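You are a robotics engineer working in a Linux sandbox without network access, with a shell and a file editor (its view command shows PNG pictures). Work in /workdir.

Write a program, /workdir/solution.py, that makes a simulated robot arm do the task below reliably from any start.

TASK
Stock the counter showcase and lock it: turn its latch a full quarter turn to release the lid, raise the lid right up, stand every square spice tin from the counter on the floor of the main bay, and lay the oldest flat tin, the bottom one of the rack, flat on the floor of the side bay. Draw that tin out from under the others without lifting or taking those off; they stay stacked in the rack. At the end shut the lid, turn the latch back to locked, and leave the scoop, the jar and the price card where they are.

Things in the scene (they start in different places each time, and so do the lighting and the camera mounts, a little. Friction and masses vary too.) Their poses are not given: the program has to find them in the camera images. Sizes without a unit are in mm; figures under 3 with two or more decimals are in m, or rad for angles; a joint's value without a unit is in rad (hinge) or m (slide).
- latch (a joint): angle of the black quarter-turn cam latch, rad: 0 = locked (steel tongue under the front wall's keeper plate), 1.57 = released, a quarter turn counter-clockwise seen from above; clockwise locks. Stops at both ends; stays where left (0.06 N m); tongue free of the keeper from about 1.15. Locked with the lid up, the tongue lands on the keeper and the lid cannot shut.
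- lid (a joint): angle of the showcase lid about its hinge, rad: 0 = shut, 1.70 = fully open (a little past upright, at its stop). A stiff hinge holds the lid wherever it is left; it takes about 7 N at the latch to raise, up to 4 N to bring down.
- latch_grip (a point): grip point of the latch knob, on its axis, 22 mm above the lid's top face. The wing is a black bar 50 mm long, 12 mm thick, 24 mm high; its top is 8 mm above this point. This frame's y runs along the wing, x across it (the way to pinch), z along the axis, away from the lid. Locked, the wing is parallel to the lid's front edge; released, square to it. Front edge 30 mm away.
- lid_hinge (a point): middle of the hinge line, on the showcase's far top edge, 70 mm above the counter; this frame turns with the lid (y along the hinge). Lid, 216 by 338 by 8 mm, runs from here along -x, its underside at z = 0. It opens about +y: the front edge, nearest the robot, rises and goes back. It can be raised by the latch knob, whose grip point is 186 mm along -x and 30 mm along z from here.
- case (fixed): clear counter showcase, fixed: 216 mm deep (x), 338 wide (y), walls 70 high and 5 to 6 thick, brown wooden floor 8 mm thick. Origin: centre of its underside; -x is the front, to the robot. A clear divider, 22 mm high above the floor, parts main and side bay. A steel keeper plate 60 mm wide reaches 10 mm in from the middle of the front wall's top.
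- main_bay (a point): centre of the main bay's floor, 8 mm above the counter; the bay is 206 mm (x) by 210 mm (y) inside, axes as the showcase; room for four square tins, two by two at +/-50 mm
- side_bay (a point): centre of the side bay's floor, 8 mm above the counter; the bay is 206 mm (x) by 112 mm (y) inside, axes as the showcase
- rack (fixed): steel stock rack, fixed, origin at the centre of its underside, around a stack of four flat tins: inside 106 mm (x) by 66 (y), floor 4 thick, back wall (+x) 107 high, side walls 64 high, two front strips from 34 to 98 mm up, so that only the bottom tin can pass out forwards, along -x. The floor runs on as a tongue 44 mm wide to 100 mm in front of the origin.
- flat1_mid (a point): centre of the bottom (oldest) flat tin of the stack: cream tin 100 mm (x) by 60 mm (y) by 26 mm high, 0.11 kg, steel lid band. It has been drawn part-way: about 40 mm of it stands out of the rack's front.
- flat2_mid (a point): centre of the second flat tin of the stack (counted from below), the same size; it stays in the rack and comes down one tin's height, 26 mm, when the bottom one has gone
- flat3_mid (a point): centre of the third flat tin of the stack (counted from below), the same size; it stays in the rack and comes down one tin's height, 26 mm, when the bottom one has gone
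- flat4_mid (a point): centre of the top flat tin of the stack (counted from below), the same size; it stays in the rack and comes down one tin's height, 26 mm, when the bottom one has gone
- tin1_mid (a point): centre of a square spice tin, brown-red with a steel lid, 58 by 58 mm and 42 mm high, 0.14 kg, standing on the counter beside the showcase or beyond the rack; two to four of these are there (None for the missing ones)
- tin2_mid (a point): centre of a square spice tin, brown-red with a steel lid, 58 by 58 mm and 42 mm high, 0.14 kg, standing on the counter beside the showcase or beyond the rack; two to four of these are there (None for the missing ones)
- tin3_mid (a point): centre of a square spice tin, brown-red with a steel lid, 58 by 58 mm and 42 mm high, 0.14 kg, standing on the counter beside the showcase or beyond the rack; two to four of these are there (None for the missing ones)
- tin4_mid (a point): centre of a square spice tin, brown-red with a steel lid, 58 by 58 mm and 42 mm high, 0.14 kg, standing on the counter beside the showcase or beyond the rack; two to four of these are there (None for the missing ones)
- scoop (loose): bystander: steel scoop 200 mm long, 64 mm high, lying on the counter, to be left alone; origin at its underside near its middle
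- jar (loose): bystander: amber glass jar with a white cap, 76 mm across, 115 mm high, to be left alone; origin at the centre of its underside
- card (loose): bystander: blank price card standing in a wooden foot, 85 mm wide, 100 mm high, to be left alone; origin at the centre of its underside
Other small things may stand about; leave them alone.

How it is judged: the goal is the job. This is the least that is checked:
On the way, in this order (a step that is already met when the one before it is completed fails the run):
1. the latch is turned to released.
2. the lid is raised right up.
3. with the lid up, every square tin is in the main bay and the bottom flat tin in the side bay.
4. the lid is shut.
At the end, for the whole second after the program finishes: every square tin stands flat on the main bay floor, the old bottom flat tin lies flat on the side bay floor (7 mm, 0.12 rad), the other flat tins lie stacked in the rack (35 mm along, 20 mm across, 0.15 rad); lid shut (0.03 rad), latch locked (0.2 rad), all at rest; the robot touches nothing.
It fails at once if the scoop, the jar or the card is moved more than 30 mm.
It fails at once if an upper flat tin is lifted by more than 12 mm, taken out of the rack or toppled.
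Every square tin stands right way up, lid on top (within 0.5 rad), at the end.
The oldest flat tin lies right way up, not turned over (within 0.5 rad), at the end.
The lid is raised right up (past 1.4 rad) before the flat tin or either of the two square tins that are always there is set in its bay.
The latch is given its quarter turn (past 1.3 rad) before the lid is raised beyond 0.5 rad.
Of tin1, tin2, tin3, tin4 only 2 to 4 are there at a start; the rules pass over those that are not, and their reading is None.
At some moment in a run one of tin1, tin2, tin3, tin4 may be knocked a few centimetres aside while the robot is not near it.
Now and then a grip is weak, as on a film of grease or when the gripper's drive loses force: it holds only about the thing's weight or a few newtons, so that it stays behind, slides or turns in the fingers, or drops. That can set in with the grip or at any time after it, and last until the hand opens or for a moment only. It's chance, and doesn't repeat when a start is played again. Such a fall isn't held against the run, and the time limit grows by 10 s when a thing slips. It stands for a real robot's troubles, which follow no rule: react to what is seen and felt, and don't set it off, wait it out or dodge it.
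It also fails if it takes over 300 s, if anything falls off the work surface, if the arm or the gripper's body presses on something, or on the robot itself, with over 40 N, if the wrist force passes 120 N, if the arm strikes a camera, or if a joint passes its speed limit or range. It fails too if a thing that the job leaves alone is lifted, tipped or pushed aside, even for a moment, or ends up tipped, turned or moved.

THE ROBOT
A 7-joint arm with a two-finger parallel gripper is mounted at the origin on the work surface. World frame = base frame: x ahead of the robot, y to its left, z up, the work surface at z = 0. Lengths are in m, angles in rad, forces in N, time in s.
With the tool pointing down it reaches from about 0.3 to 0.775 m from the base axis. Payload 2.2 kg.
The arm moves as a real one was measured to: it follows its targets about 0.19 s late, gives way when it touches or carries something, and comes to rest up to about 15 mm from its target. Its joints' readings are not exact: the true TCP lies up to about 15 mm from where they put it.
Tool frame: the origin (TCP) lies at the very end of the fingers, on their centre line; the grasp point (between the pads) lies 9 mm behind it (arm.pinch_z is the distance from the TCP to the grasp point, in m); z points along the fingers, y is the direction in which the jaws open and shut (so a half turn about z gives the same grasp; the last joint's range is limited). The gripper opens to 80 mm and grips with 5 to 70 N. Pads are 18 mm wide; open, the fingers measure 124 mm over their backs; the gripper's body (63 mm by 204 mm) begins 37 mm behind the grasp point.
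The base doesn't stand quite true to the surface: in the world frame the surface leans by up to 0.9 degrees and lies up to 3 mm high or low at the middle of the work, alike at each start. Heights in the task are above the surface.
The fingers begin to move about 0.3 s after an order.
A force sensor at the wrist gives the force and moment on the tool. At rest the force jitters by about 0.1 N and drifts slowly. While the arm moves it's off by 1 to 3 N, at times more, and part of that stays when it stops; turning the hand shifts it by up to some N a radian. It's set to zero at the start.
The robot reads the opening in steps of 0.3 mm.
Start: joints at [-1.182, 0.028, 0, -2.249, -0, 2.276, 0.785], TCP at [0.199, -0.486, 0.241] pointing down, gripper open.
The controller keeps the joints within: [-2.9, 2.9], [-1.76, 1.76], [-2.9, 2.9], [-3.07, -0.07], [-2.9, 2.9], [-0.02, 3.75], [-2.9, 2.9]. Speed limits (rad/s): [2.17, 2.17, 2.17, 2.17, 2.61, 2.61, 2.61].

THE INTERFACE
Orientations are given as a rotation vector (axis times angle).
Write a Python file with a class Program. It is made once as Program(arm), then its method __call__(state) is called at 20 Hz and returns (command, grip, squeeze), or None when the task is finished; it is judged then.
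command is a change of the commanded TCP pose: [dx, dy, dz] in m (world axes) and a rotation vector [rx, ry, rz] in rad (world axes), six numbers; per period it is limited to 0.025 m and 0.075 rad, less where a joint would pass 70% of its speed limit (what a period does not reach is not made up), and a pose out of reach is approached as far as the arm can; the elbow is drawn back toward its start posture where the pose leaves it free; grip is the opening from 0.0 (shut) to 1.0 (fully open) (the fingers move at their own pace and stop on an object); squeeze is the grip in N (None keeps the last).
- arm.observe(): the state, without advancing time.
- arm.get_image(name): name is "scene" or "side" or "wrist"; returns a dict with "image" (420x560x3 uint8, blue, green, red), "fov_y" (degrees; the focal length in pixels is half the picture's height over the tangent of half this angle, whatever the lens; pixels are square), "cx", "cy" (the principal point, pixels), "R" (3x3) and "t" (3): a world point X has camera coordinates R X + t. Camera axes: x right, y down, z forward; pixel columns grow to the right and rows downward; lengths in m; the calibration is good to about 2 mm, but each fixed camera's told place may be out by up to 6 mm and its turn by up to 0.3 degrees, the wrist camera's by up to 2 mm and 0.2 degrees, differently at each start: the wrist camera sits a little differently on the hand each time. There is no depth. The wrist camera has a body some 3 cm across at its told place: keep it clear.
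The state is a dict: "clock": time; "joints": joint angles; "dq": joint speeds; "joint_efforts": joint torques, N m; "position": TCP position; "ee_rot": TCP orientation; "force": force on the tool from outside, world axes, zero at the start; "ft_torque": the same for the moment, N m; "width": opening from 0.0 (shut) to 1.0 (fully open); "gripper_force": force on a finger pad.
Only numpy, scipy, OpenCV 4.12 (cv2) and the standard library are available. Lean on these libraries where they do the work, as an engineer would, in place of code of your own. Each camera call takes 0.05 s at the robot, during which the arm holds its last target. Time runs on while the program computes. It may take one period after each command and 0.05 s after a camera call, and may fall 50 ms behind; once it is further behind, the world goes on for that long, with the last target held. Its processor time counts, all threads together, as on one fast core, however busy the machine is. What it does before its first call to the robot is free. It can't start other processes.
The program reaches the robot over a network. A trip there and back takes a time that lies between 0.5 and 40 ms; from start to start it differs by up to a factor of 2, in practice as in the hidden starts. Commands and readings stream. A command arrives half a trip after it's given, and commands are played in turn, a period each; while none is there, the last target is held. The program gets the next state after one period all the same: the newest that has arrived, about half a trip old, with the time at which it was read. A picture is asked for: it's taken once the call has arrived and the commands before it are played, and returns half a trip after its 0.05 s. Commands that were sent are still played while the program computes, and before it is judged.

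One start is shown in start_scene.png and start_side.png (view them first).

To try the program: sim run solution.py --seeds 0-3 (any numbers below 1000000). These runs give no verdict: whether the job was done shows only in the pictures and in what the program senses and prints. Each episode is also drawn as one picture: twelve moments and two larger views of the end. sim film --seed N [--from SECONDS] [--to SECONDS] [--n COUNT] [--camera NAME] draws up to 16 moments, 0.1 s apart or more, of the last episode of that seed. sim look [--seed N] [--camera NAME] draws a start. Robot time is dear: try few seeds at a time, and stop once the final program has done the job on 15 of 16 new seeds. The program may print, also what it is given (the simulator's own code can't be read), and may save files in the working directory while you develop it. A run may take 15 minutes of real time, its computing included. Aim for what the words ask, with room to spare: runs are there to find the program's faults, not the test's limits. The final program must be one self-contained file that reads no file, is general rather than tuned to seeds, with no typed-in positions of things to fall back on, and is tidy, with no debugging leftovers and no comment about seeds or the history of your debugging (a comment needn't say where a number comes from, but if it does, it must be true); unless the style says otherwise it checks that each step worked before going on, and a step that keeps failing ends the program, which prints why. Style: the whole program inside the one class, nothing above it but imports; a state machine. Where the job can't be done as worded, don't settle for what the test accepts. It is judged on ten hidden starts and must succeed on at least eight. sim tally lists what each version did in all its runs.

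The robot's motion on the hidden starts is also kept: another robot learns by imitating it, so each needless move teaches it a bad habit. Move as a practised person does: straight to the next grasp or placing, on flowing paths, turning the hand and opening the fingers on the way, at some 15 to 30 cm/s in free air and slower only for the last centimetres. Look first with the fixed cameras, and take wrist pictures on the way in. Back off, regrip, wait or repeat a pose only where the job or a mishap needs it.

View /workdir/start_scene.png

View /workdir/start_side.png

```bash
cd /workdir; ls -la; sim --help; sim run --help; sim look --help; sim film --help; nproc; python3 -V; python3 -c "import scipy,numpy;print(scipy.__version__,numpy.__version__)"
```

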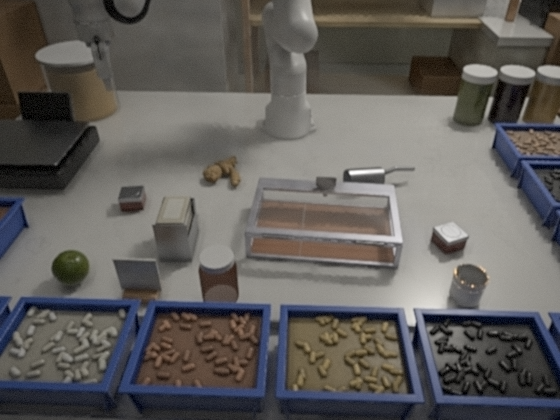

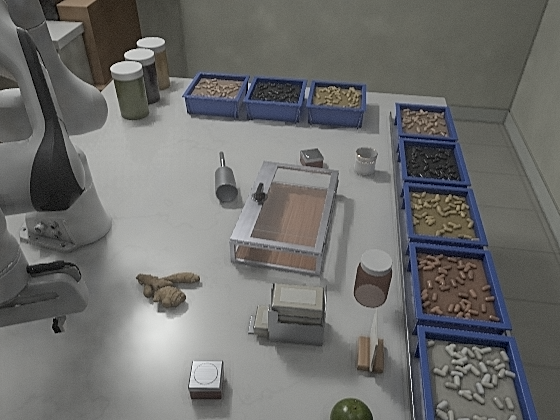

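```text
total 692
drwxr-xr-x  3 agent agent   4096 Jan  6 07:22 .
drwxr-xr-x 23 root  root    4096 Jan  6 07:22 ..
drwxr-xr-x  2 agent agent   4096 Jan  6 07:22 pics
-rw-r--r--  1 agent agent 334488 Jan  1  1970 start_scene.png
-rw-r--r--  1 agent agent 359015 Jan  1  1970 start_side.png
usage: sim [-h] {run,look,film,tally} ...

positional arguments:
  {run,look,film,tally}

options:
  -h, --help            show this help message and exit
usage: sim run [-h] [--seeds SEEDS] [--film] program

positional arguments:
  program

options:
  -h, --help     show this help message and exit
  --seeds SEEDS
  --film
usage: sim look [-h] [--seed SEED] [--camera CAMERA]

options:
  -h, --help       show this help message and exit
  --seed SEED
  --camera CAMERA
usage: sim film [-h] [--seed SEED] [--from START] [--to STOP] [--n N]
                [--camera CAMERA]

options:
  -h, --help       show this help message and exit
  --seed SEED
  --from START
  --to STOP
  --n N
  --camera CAMERA
4
Python 3.13.15
1.16.1 2.3.5
```

```bash
cd /workdir; time sim look --seed 1; ls pics; sim look --seed 1 --camera wrist; sim tally; ls pics
```

```text
picture: /workdir/pics/look_1.png
look_1.png
picture: /workdir/pics/look_2.png
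no runs yet
look_1.png
look_2.png

real	0m5.263s
user	0m0.053s
sys	0m0.008s
```

View /workdir/pics/look_1.png

View /workdir/pics/look_2.png

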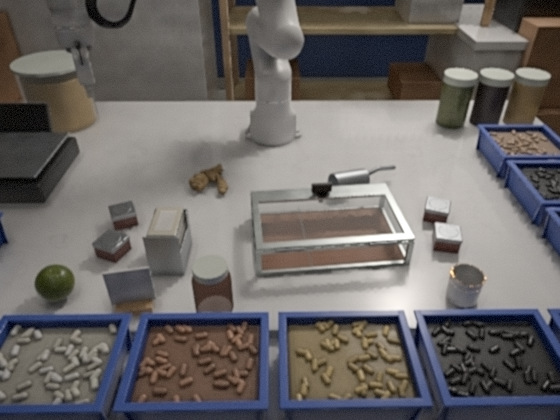

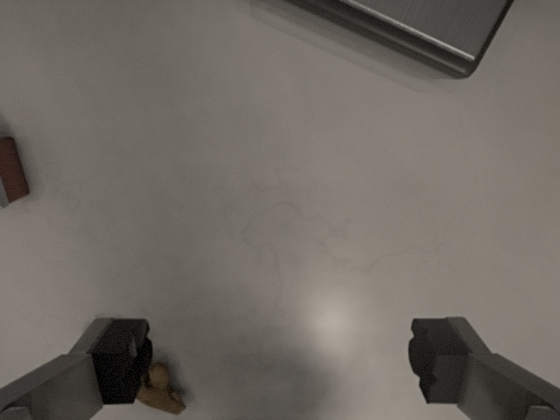

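```bash
cd /workdir; mkdir -p data dev; cat > dev/grab.py <<'E'
import numpy as np, pickle, os, time
class Program:
    def __init__(s, arm):
        s.arm=arm
    def __call__(s, st):
        d={'state':st,'pinch':s.arm.pinch_z}
        for n in ('scene','side','wrist'):
            d[n]=s.arm.get_image(n)
        d['scene2']=s.arm.get_image('scene'); d['side2']=s.arm.get_image('side')
        k=len([f for f in os.listdir('/workdir/data') if f.startswith('start')])
        name='/workdir/data/start_%d.pkl'%int(time.time()*1000)
        pickle.dump(d,open(name,'wb'))
        print(name, [a for a in dir(s.arm) if a[0]!='_'])
        print(st)
        for n in ('scene','side','wrist'):
            c=d[n]; print(n,{k:np.round(v,4).tolist() for k,v in c.items() if k!='image'}, -np.array(c['R']).T@c['t'])
        return None
E
time sim run dev/grab.py --seeds 0-1; ls data pics
```

```text
seed 0: ran (1.75 s)
  peaks (forces smoothed over 0.04 s; joint_speed as a share of its limit): {'wrist_N': 0.05, 'joint_speed': 0.0}
  printed:
    /workdir/data/start_1799220175118.pkl ['PlanningError', 'get_image', 'observe', 'pinch_z']
    {'clock': 0.0, 'joints': array([-1.18201623e+00,  2.66509412e-02,  1.25172327e-04, -2.24811822e+00,
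           -1.06068636e-08,  2.27646289e+00,  7.85406385e-01]), 'dq': array([-2.90181819e-03, -3.19223415e-04, -2.44771649e-03,  8.91625877e-04,
            1.89075756e-03,  3.55792690e-03, -6.32076990e-05]), 'joint_efforts': array([ -0.4252281 , -28.81610022,  -0.3640044 ,  20.69104594,
             0.47700686,   2.21027381,  -0.03304877]), 'position': array([ 0.19920969, -0.48614241,  0.24198208]), 'ee_rot': array([ 2.60803310e+00, -1.74981483e+00,  2.21158359e-03]), 'force': array([0., 0., 0.]), 'ft_torque': array([-0.00190081, -0.00122952, -0.00285913]), 'gripper_force': 0.0, 'width': 0.9994285714285716}
    scene {'fov_y': 48.9916, 'cx': 283.5043, 'cy': 208.183, 'R': [[-0.0136, 0.9998, 0.0143], [0.6146, 0.0196, -0.7886], [-0.7887, -0.002, -0.6148]], 't': [-0.0099, -0.2501, 1.5369]} [1.36577449 0.01786663 0.74776888]
    side {'fov_y': 47.406, 'cx': 282.4944, 'cy': 209.8948, 'R': [[0.9941, 0.1072, 0.0193], [0.0829, -0.6301, -0.7721], [-0.0706, 0.7691, -0.6352]], 't': [-0.5257, 0.0259, 1.2286]} [ 0.60708628 -0.87227429  0.81060853]
    wrist {'fov_y': 60.169, 'cx': 283.4663, 'cy': 207.6526, 'R': [[-0.9259, -0.3779, -0.0015], [-0.3552, 0.8689, 0.3447], [-0.129, 0.3197, -0.9387]], 't': [0.002, 0.447, 0.5216]} [ 0.22785038 -0.55441332  0.33551987]
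seed 1: ran (1.75 s)
  peaks (forces smoothed over 0.04 s; joint_speed as a share of its limit): {'wrist_N': 0.05, 'joint_speed': 0.0}
  printed:
    /workdir/data/start_1799220173964.pkl ['PlanningError', 'get_image', 'observe', 'pinch_z']
    {'clock': 0.0, 'joints': array([-1.18201215e+00,  2.66546768e-02,  1.19487741e-04, -2.24812227e+00,
            1.14086203e-06,  2.27647367e+00,  7.85398329e-01]), 'dq': array([-0.00248695,  0.00073439,  0.00296503,  0.00334596,  0.00224688,
            0.00140444,  0.00074959]), 'joint_efforts': array([ -0.42405441, -28.80736682,  -0.35980594,  20.70144207,
             0.48478646,   2.21362805,  -0.03318551]), 'position': array([ 0.19920916, -0.48614304,  0.24197931]), 'ee_rot': array([ 2.60803720e+00, -1.74980680e+00,  2.21610823e-03]), 'force': array([0., 0., 0.]), 'ft_torque': array([ 0.00282141, -0.00645526,  0.00190986]), 'gripper_force': 0.0, 'width': 0.9994285714285716}
    scene {'fov_y': 48.9916, 'cx': 283.5043, 'cy': 208.183, 'R': [[0.0201, 0.9997, 0.0164], [0.5956, 0.0012, -0.8033], [-0.803, 0.0259, -0.5954]], 't': [-0.0359, -0.2457, 1.5217]} [ 1.36900531 -0.00324229  0.70925998]
    side {'fov_y': 47.406, 'cx': 282.4944, 'cy': 209.8948, 'R': [[0.9964, 0.0845, -0.0097], [0.0471, -0.6433, -0.7642], [-0.0708, 0.761, -0.6449]], 't': [-0.5238, 0.05, 1.228]} [ 0.60648831 -0.85806014  0.82513418]
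    wrist {'fov_y': 60.169, 'cx': 283.4663, 'cy': 207.6526, 'R': [[-0.9259, -0.3779, -0.0015], [-0.3552, 0.8689, 0.3447], [-0.129, 0.3197, -0.9387]], 't': [0.002, 0.447, 0.5216]} [ 0.22784825 -0.55441402  0.33552057]
2 run
data:
start_1799220173964.pkl
start_1799220175118.pkl

pics:
look_1.png
look_2.png

real	0m8.390s
user	0m0.048s
sys	0m0.009s
```

```bash
cd /workdir; mv data/start_1799220175118.pkl data/s0.pkl; mv data/start_1799220173964.pkl data/s1.pkl; sim run dev/grab.py --seeds 2-15 > /tmp/o.txt; python3 - <<'E'
import re,os
t=open('/tmp/o.txt').read()
for m in re.finditer(r'seed (\d+): ran.*?(/workdir/data/start_\d+.pkl)',t,re.S):
    os.rename(m[2],'/workdir/data/s%s.pkl'%m[1])
import pickle,cv2,numpy as np
D=[pickle.load(open('data/s%d.pkl'%i,'rb')) for i in range(16)]
print(D[0]['pinch'])
for cam,sl in (('scene',np.s_[130:330,20:520]),('side',np.s_[110:420,110:440])):
    ims=[d[cam]['image'][sl] for d in D]
    n=3 if cam=='scene' else 4
    while len(ims)%n: ims.append(ims[0]*0)
    cv2.imwrite('pics/m_%s.png'%cam,np.vstack([np.hstack(ims[i:i+n]) for i in range(0,len(ims),n)]))
E
grep -E "wrist \{" /tmp/o.txt | head -5
```

View /workdir/pics/m_scene.png

View /workdir/pics/m_side.png

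```text
0.0088
    wrist {'fov_y': 60.169, 'cx': 283.4663, 'cy': 207.6526, 'R': [[-0.9259, -0.3779, -0.0015], [-0.3552, 0.8689, 0.3447], [-0.129, 0.3197, -0.9387]], 't': [0.002, 0.447, 0.5216]} [ 0.22784362 -0.55441609  0.33552254]
    wrist {'fov_y': 60.169, 'cx': 283.4663, 'cy': 207.6526, 'R': [[-0.9259, -0.3779, -0.0015], [-0.3552, 0.8689, 0.3447], [-0.129, 0.3197, -0.9387]], 't': [0.002, 0.447, 0.5216]} [ 0.22784814 -0.55441358  0.33552017]
    wrist {'fov_y': 60.169, 'cx': 283.4663, 'cy': 207.6526, 'R': [[-0.9259, -0.3779, -0.0015], [-0.3552, 0.8689, 0.3447], [-0.129, 0.3197, -0.9387]], 't': [0.002, 0.447, 0.5216]} [ 0.22784908 -0.55441394  0.33552038]
    wrist {'fov_y': 60.169, 'cx': 283.4663, 'cy': 207.6526, 'R': [[-0.9259, -0.3779, -0.0015], [-0.3552, 0.8689, 0.3447], [-0.129, 0.3197, -0.9387]], 't': [0.002, 0.447, 0.5216]} [ 0.22784484 -0.55441553  0.33552201]
    wrist {'fov_y': 60.169, 'cx': 283.4663, 'cy': 207.6526, 'R': [[-0.9259, -0.3779, -0.0015], [-0.3552, 0.8689, 0.3447], [-0.129, 0.3197, -0.9387]], 't': [0.002, 0.447, 0.5216]} [ 0.22784834 -0.55441365  0.33552026]
```

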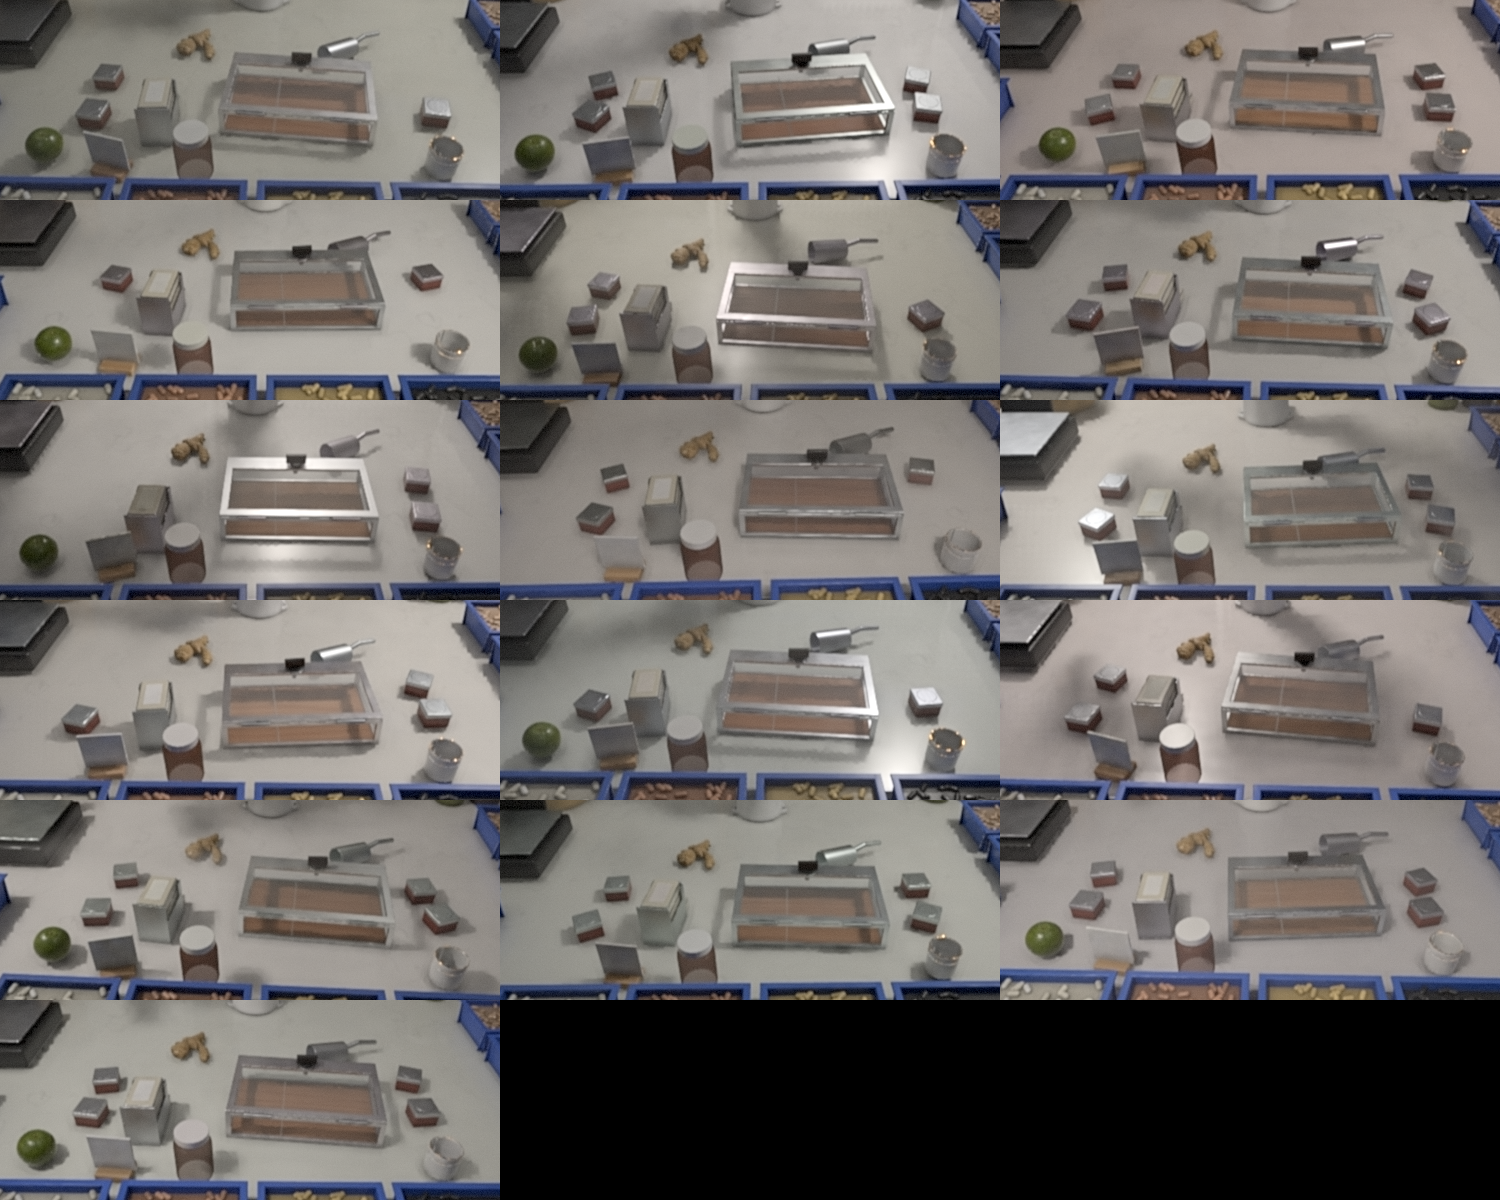

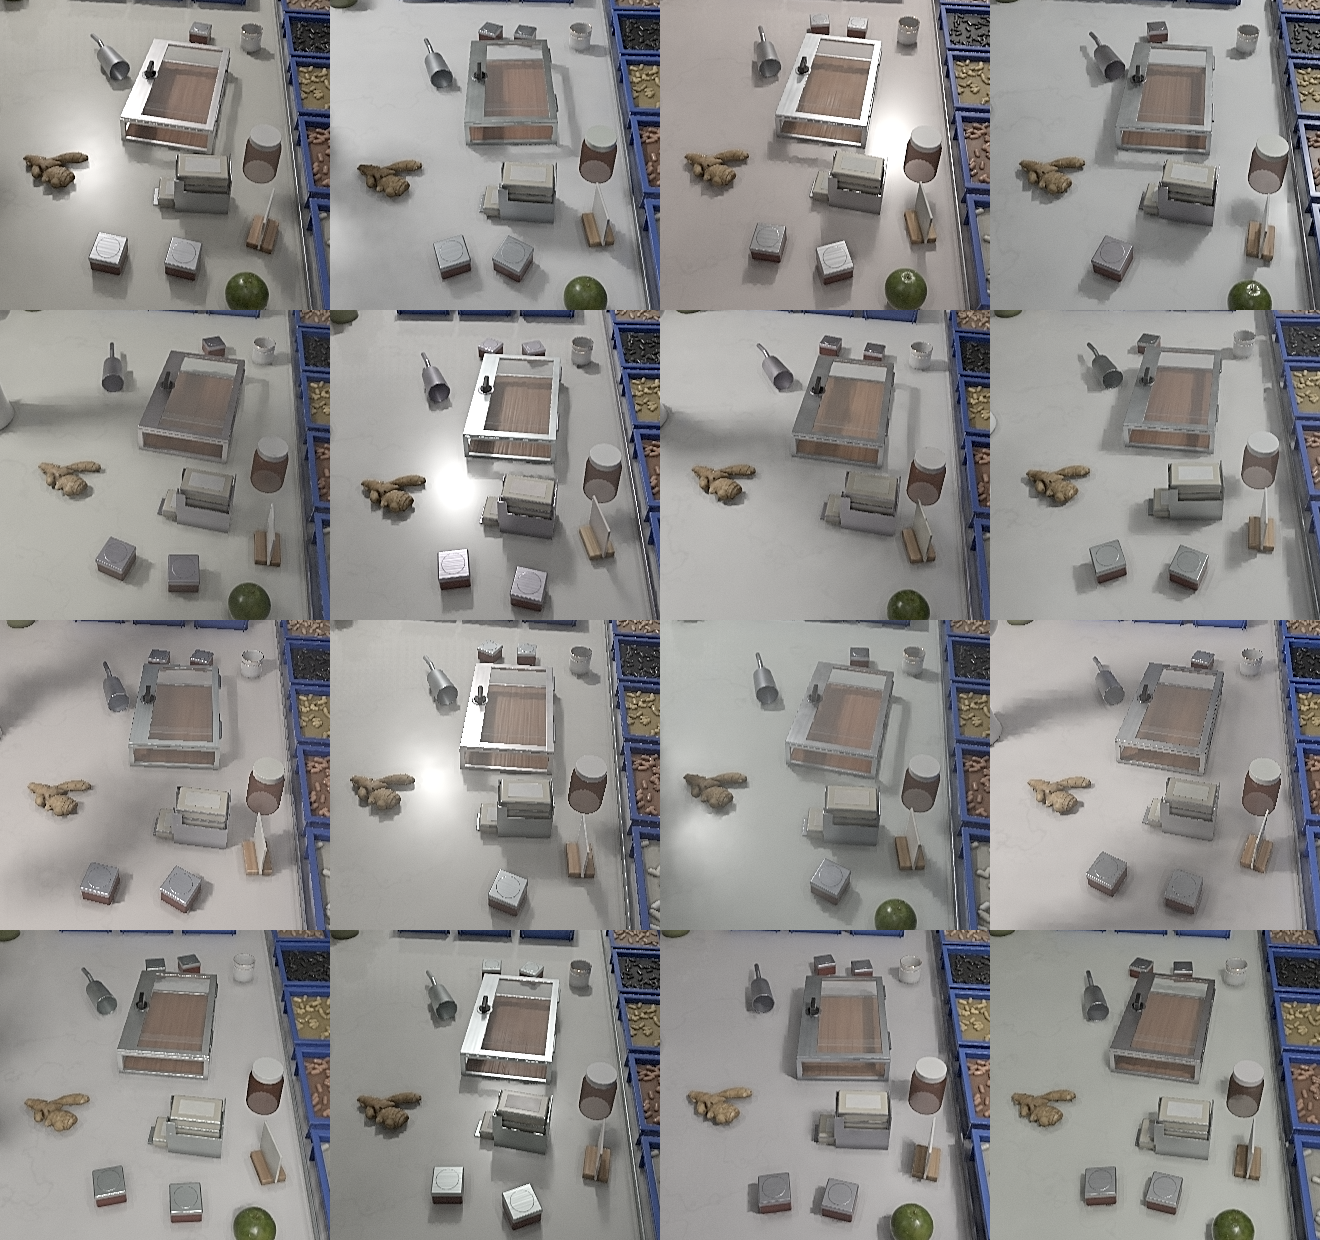

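```bash
cd /workdir; cat > dev/u.py <<'E'
import pickle,cv2,numpy as np
from scipy.spatial.transform import Rotation as Rot
def load(i): return pickle.load(open('/workdir/data/s%d.pkl'%i,'rb'))
def proj(c,X):
    X=np.asarray(X,float); f=210/np.tan(np.radians(c['fov_y'])/2)
    P=X@np.array(c['R']).T+c['t']
    return np.stack([f*P[...,0]/P[...,2]+c['cx'],f*P[...,1]/P[...,2]+c['cy']],-1)
def back(c,uv,z):
    f=210/np.tan(np.radians(c['fov_y'])/2);R=np.array(c['R']);o=-R.T@c['t']
    d=R.T@np.array([(uv[0]-c['cx'])/f,(uv[1]-c['cy'])/f,1]); return o+d*(z-o[2])/d[2]
def top(c,z,x0=.2,x1=.9,y0=-.55,y1=.55,r=.001):
    x,y=np.meshgrid(np.arange(x0,x1,r),np.arange(y0,y1,r),indexing='ij')
    uv=proj(c,np.stack([x,y,x*0+z],-1)).astype(np.float32)
    return cv2.remap(c['image'],uv[...,0],uv[...,1],cv2.INTER_CUBIC)
def zoom(im,x0,y0,x1,y1,k): return cv2.resize(im[y0:y1,x0:x1],None,fx=k,fy=k,interpolation=cv2.INTER_CUBIC)
E
cd dev; python3 - <<'E'
from u import *
d=load(1)
a=top(d['scene'],.078);b=top(d['side'],.078)
for im in (a,b):
    for k in range(0,1100,100): cv2.line(im,(k+50,0),(k+50,700),(0,255,255),1)
    for k in range(0,700,100): cv2.line(im,(0,k),(1100,k),(0,255,255),1)
cv2.imwrite('../pics/a.png',np.vstack([a,b]))
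cv2.imwrite('../pics/b.png',np.vstack([zoom(d['scene']['image'],80,150,480,300,3.5),zoom(d['side']['image'],100,125,500,400,3.5)]))
E
```

View /workdir/pics/a.png

View /workdir/pics/b.png

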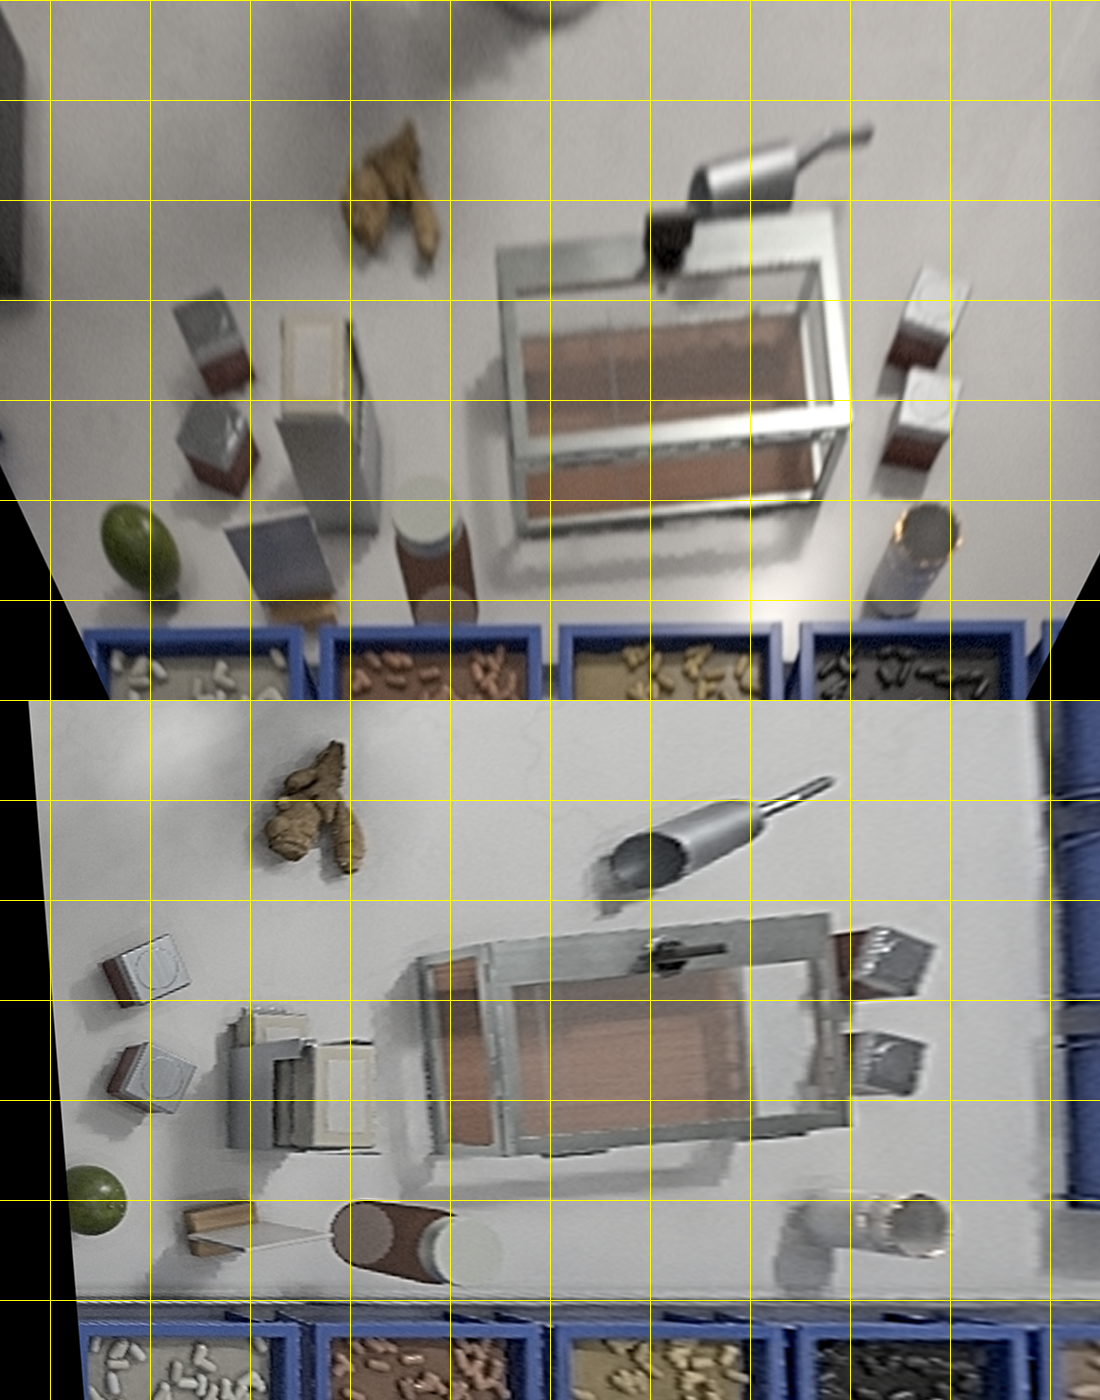

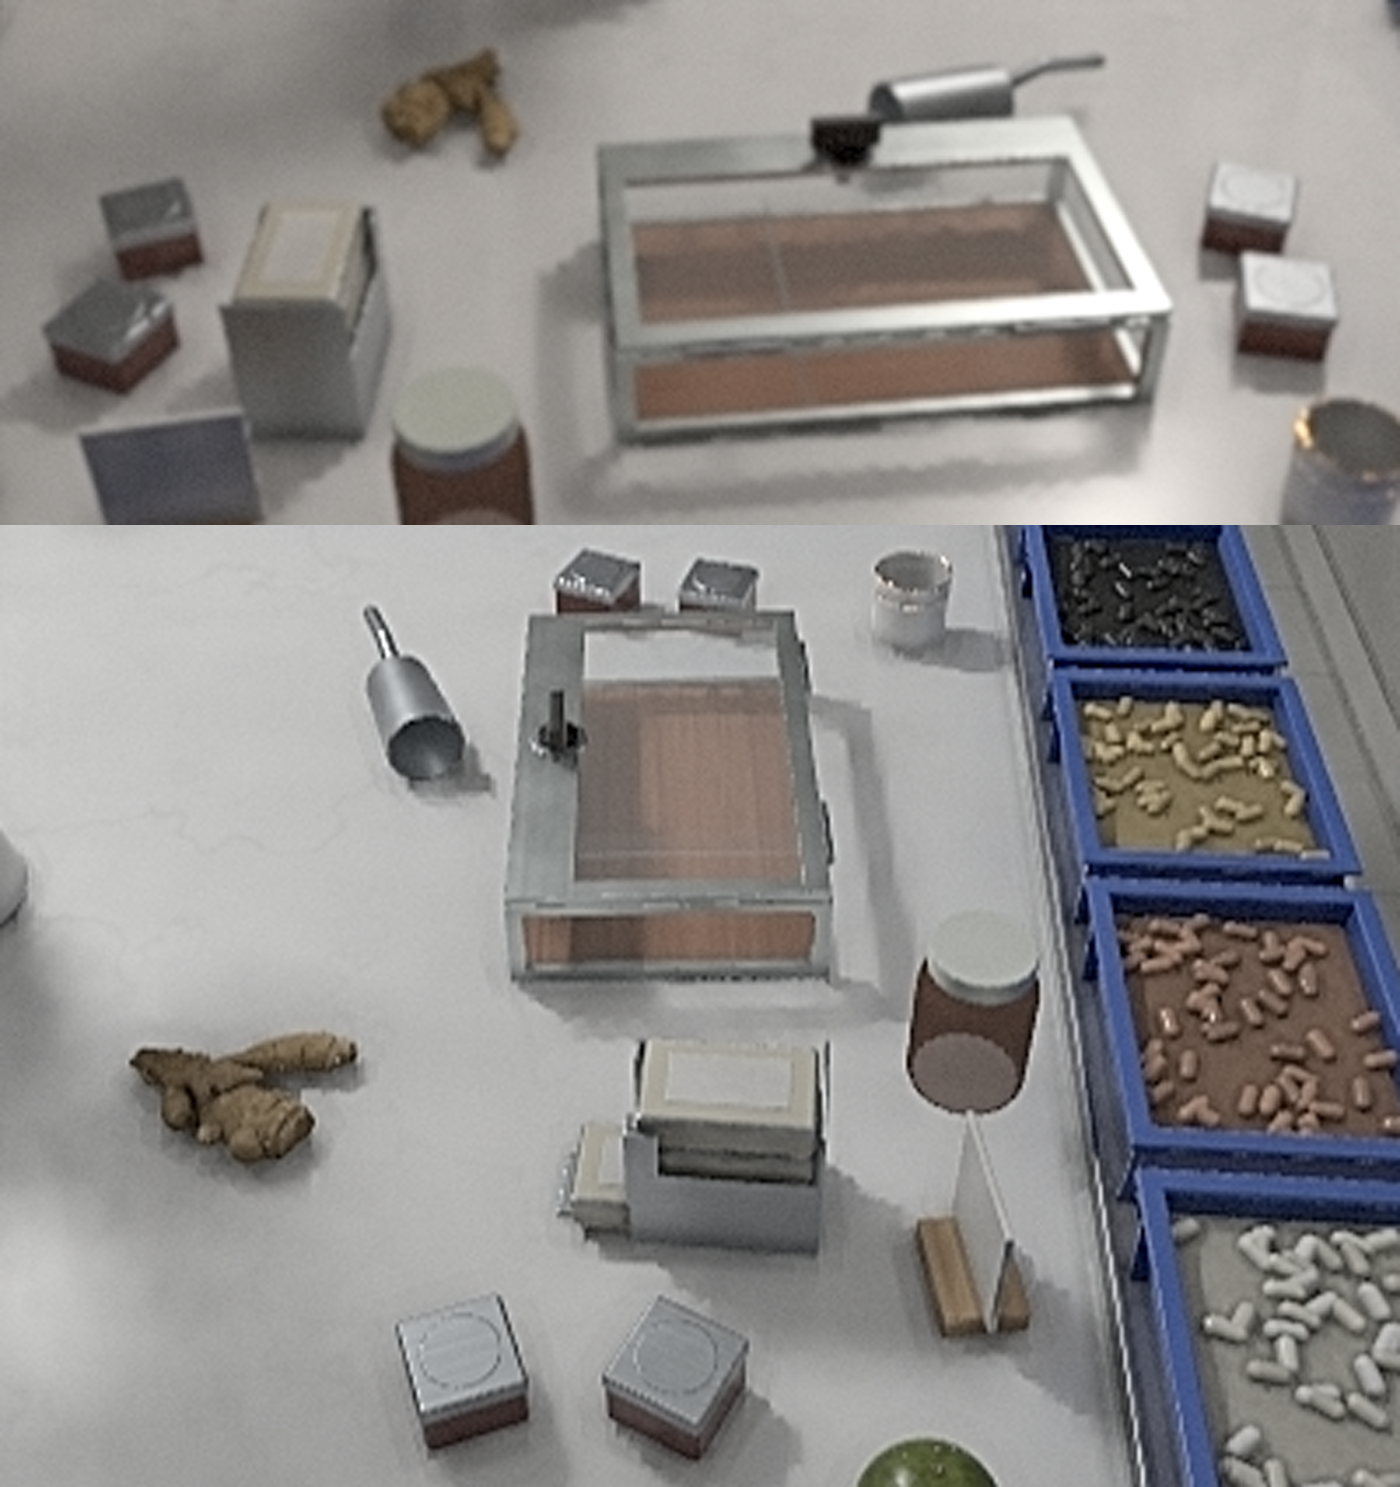

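```bash
cd /workdir; cat > dev/exp1.py <<'E'
import numpy as np, pickle, time
from scipy.spatial.transform import Rotation as Rot
def ori(yaw,tilt=0): return Rot.from_euler('z',yaw)*Rot.from_euler('y',-tilt)*Rot.from_euler('x',np.pi)
class Program:
    def __init__(s, arm):
        s.arm=arm; s.g=None; s.log=[]; s.pics=[]; s.grip=1.
    def pic(s,tag,n='wrist'):
        c=s.arm.get_image(n); s.pics.append((tag,n,c,s.st,s.arm.observe()))
    def move(s,p,R,T,snap=()):
        p0,R0=s.p.copy(),s.R; p=np.array(p); rv=(R*R0.inv()).as_rotvec(); n=int(T*20)
        for i in range(1,n+1):
            u=i/n; u=u**3*(10-15*u+6*u*u)
            pn=p0+u*(p-p0); Rn=Rot.from_rotvec(u*rv)*R0
            c=np.r_[pn-s.p,(Rn*s.R.inv()).as_rotvec()]; s.p,s.R=pn,Rn
            yield c
            if i in snap: s.pic('mv')
    def wait(s,T):
        for i in range(int(T*20)): yield np.zeros(6)
    def main(s):
        s.p=s.st['position'].copy(); s.R=Rot.from_rotvec(s.st['ee_rot'])
        s.pic('start','scene'); s.pic('start','side')
        h=np.pi/2
        for tag,p,R,T,sn in [('tinR',(.50,-.36,.20),ori(-h),2,(30,)),('tinR2',(.48,-.37,.11),ori(-h),1.5,(15,)),('up',(.45,-.25,.20),ori(0),2.5,()),
            ('rack',(.44,-.24,.14),ori(0,.6),1.5,()),('rack2',(.47,-.24,.07),ori(0,.6),1.2,(12,)),('up',(.42,-.15,.22),ori(-.3),1.6,()),
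            ('knob',(.455,.11,.22),ori(-h+.1),2.2,(25,35)),('knob2',(.455,.11,.15),ori(-h+.1),1.2,(12,)),('case',(.53,.11,.28),ori(0),2.2,()),('case2',(.53,.11,.14),ori(0),1.5,()),
            ('tinL',(.5,.36,.18),ori(h),2.4,(30,)),('tinL2',(.48,.36,.11),ori(2*h),2.2,()),('far',(.71,.14,.27),ori(0.5),3.6,())]:
            yield from s.move(p,R,T,sn); yield from s.wait(1.); s.pic(tag)
            if tag in('knob2','tinL','tinR2','case2','far'): s.pic(tag,'scene'); s.pic(tag,'side')
        s.grip=0; yield from s.wait(2); s.pic('shut'); s.grip=.75; yield from s.wait(2); s.pic('60')
        pickle.dump((s.log,s.pics),open('/workdir/data/exp1.pkl','wb'))
    def __call__(s, st):
        s.st=st
        if s.g is None: s.g=s.main()
        try: c=next(s.g)
        except StopIteration: return None
        s.log.append((st,s.p.copy(),s.R.as_rotvec(),s.grip))
        return c,s.grip,20.
E
time sim run dev/exp1.py --seeds 1; cd dev; python3 -c "import matplotlib" ; python3 - <<'E'
from u import *
log,pics=pickle.load(open('../data/exp1.pkl','rb'))
ims=[]
for tag,n,c,st,st2 in pics:
    if n=='wrist':
        im=c['image'].copy(); cv2.putText(im,tag,(5,20),0,.7,(0,255,255),2); ims.append(im)
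        R=np.array(c['R']);o=-R.T@c['t']
        out=[]
        for s in (st,st2):
            Rt=Rot.from_rotvec(s['ee_rot']); out+=[np.round(Rt.inv().apply(o-s['position'])*1000,1),round(s['clock'],3)]
        print(tag,*out, np.round(Rot.from_matrix(Rt.inv().as_matrix()@R.T).as_rotvec(),4))
while len(ims)%12: ims.append(ims[0]*0)
for k in range(0,len(ims),12):
    cv2.imwrite('../pics/w%d.png'%(k//12),np.vstack([np.hstack(ims[i:i+3]) for i in range(k,k+12,3)]))
for i,(st,p,r,g) in enumerate(log):
    if i%4==0: print('%.2f'%st['clock'],np.round(p,3),np.round((st['position']-p)*1000,1),np.round((Rot.from_rotvec(st['ee_rot'])*Rot.from_rotvec(r).inv()).as_rotvec(),3),np.round(st['force'],1),'%.2f %.2f'%(st['width'],st['joints'][6]))
E
```

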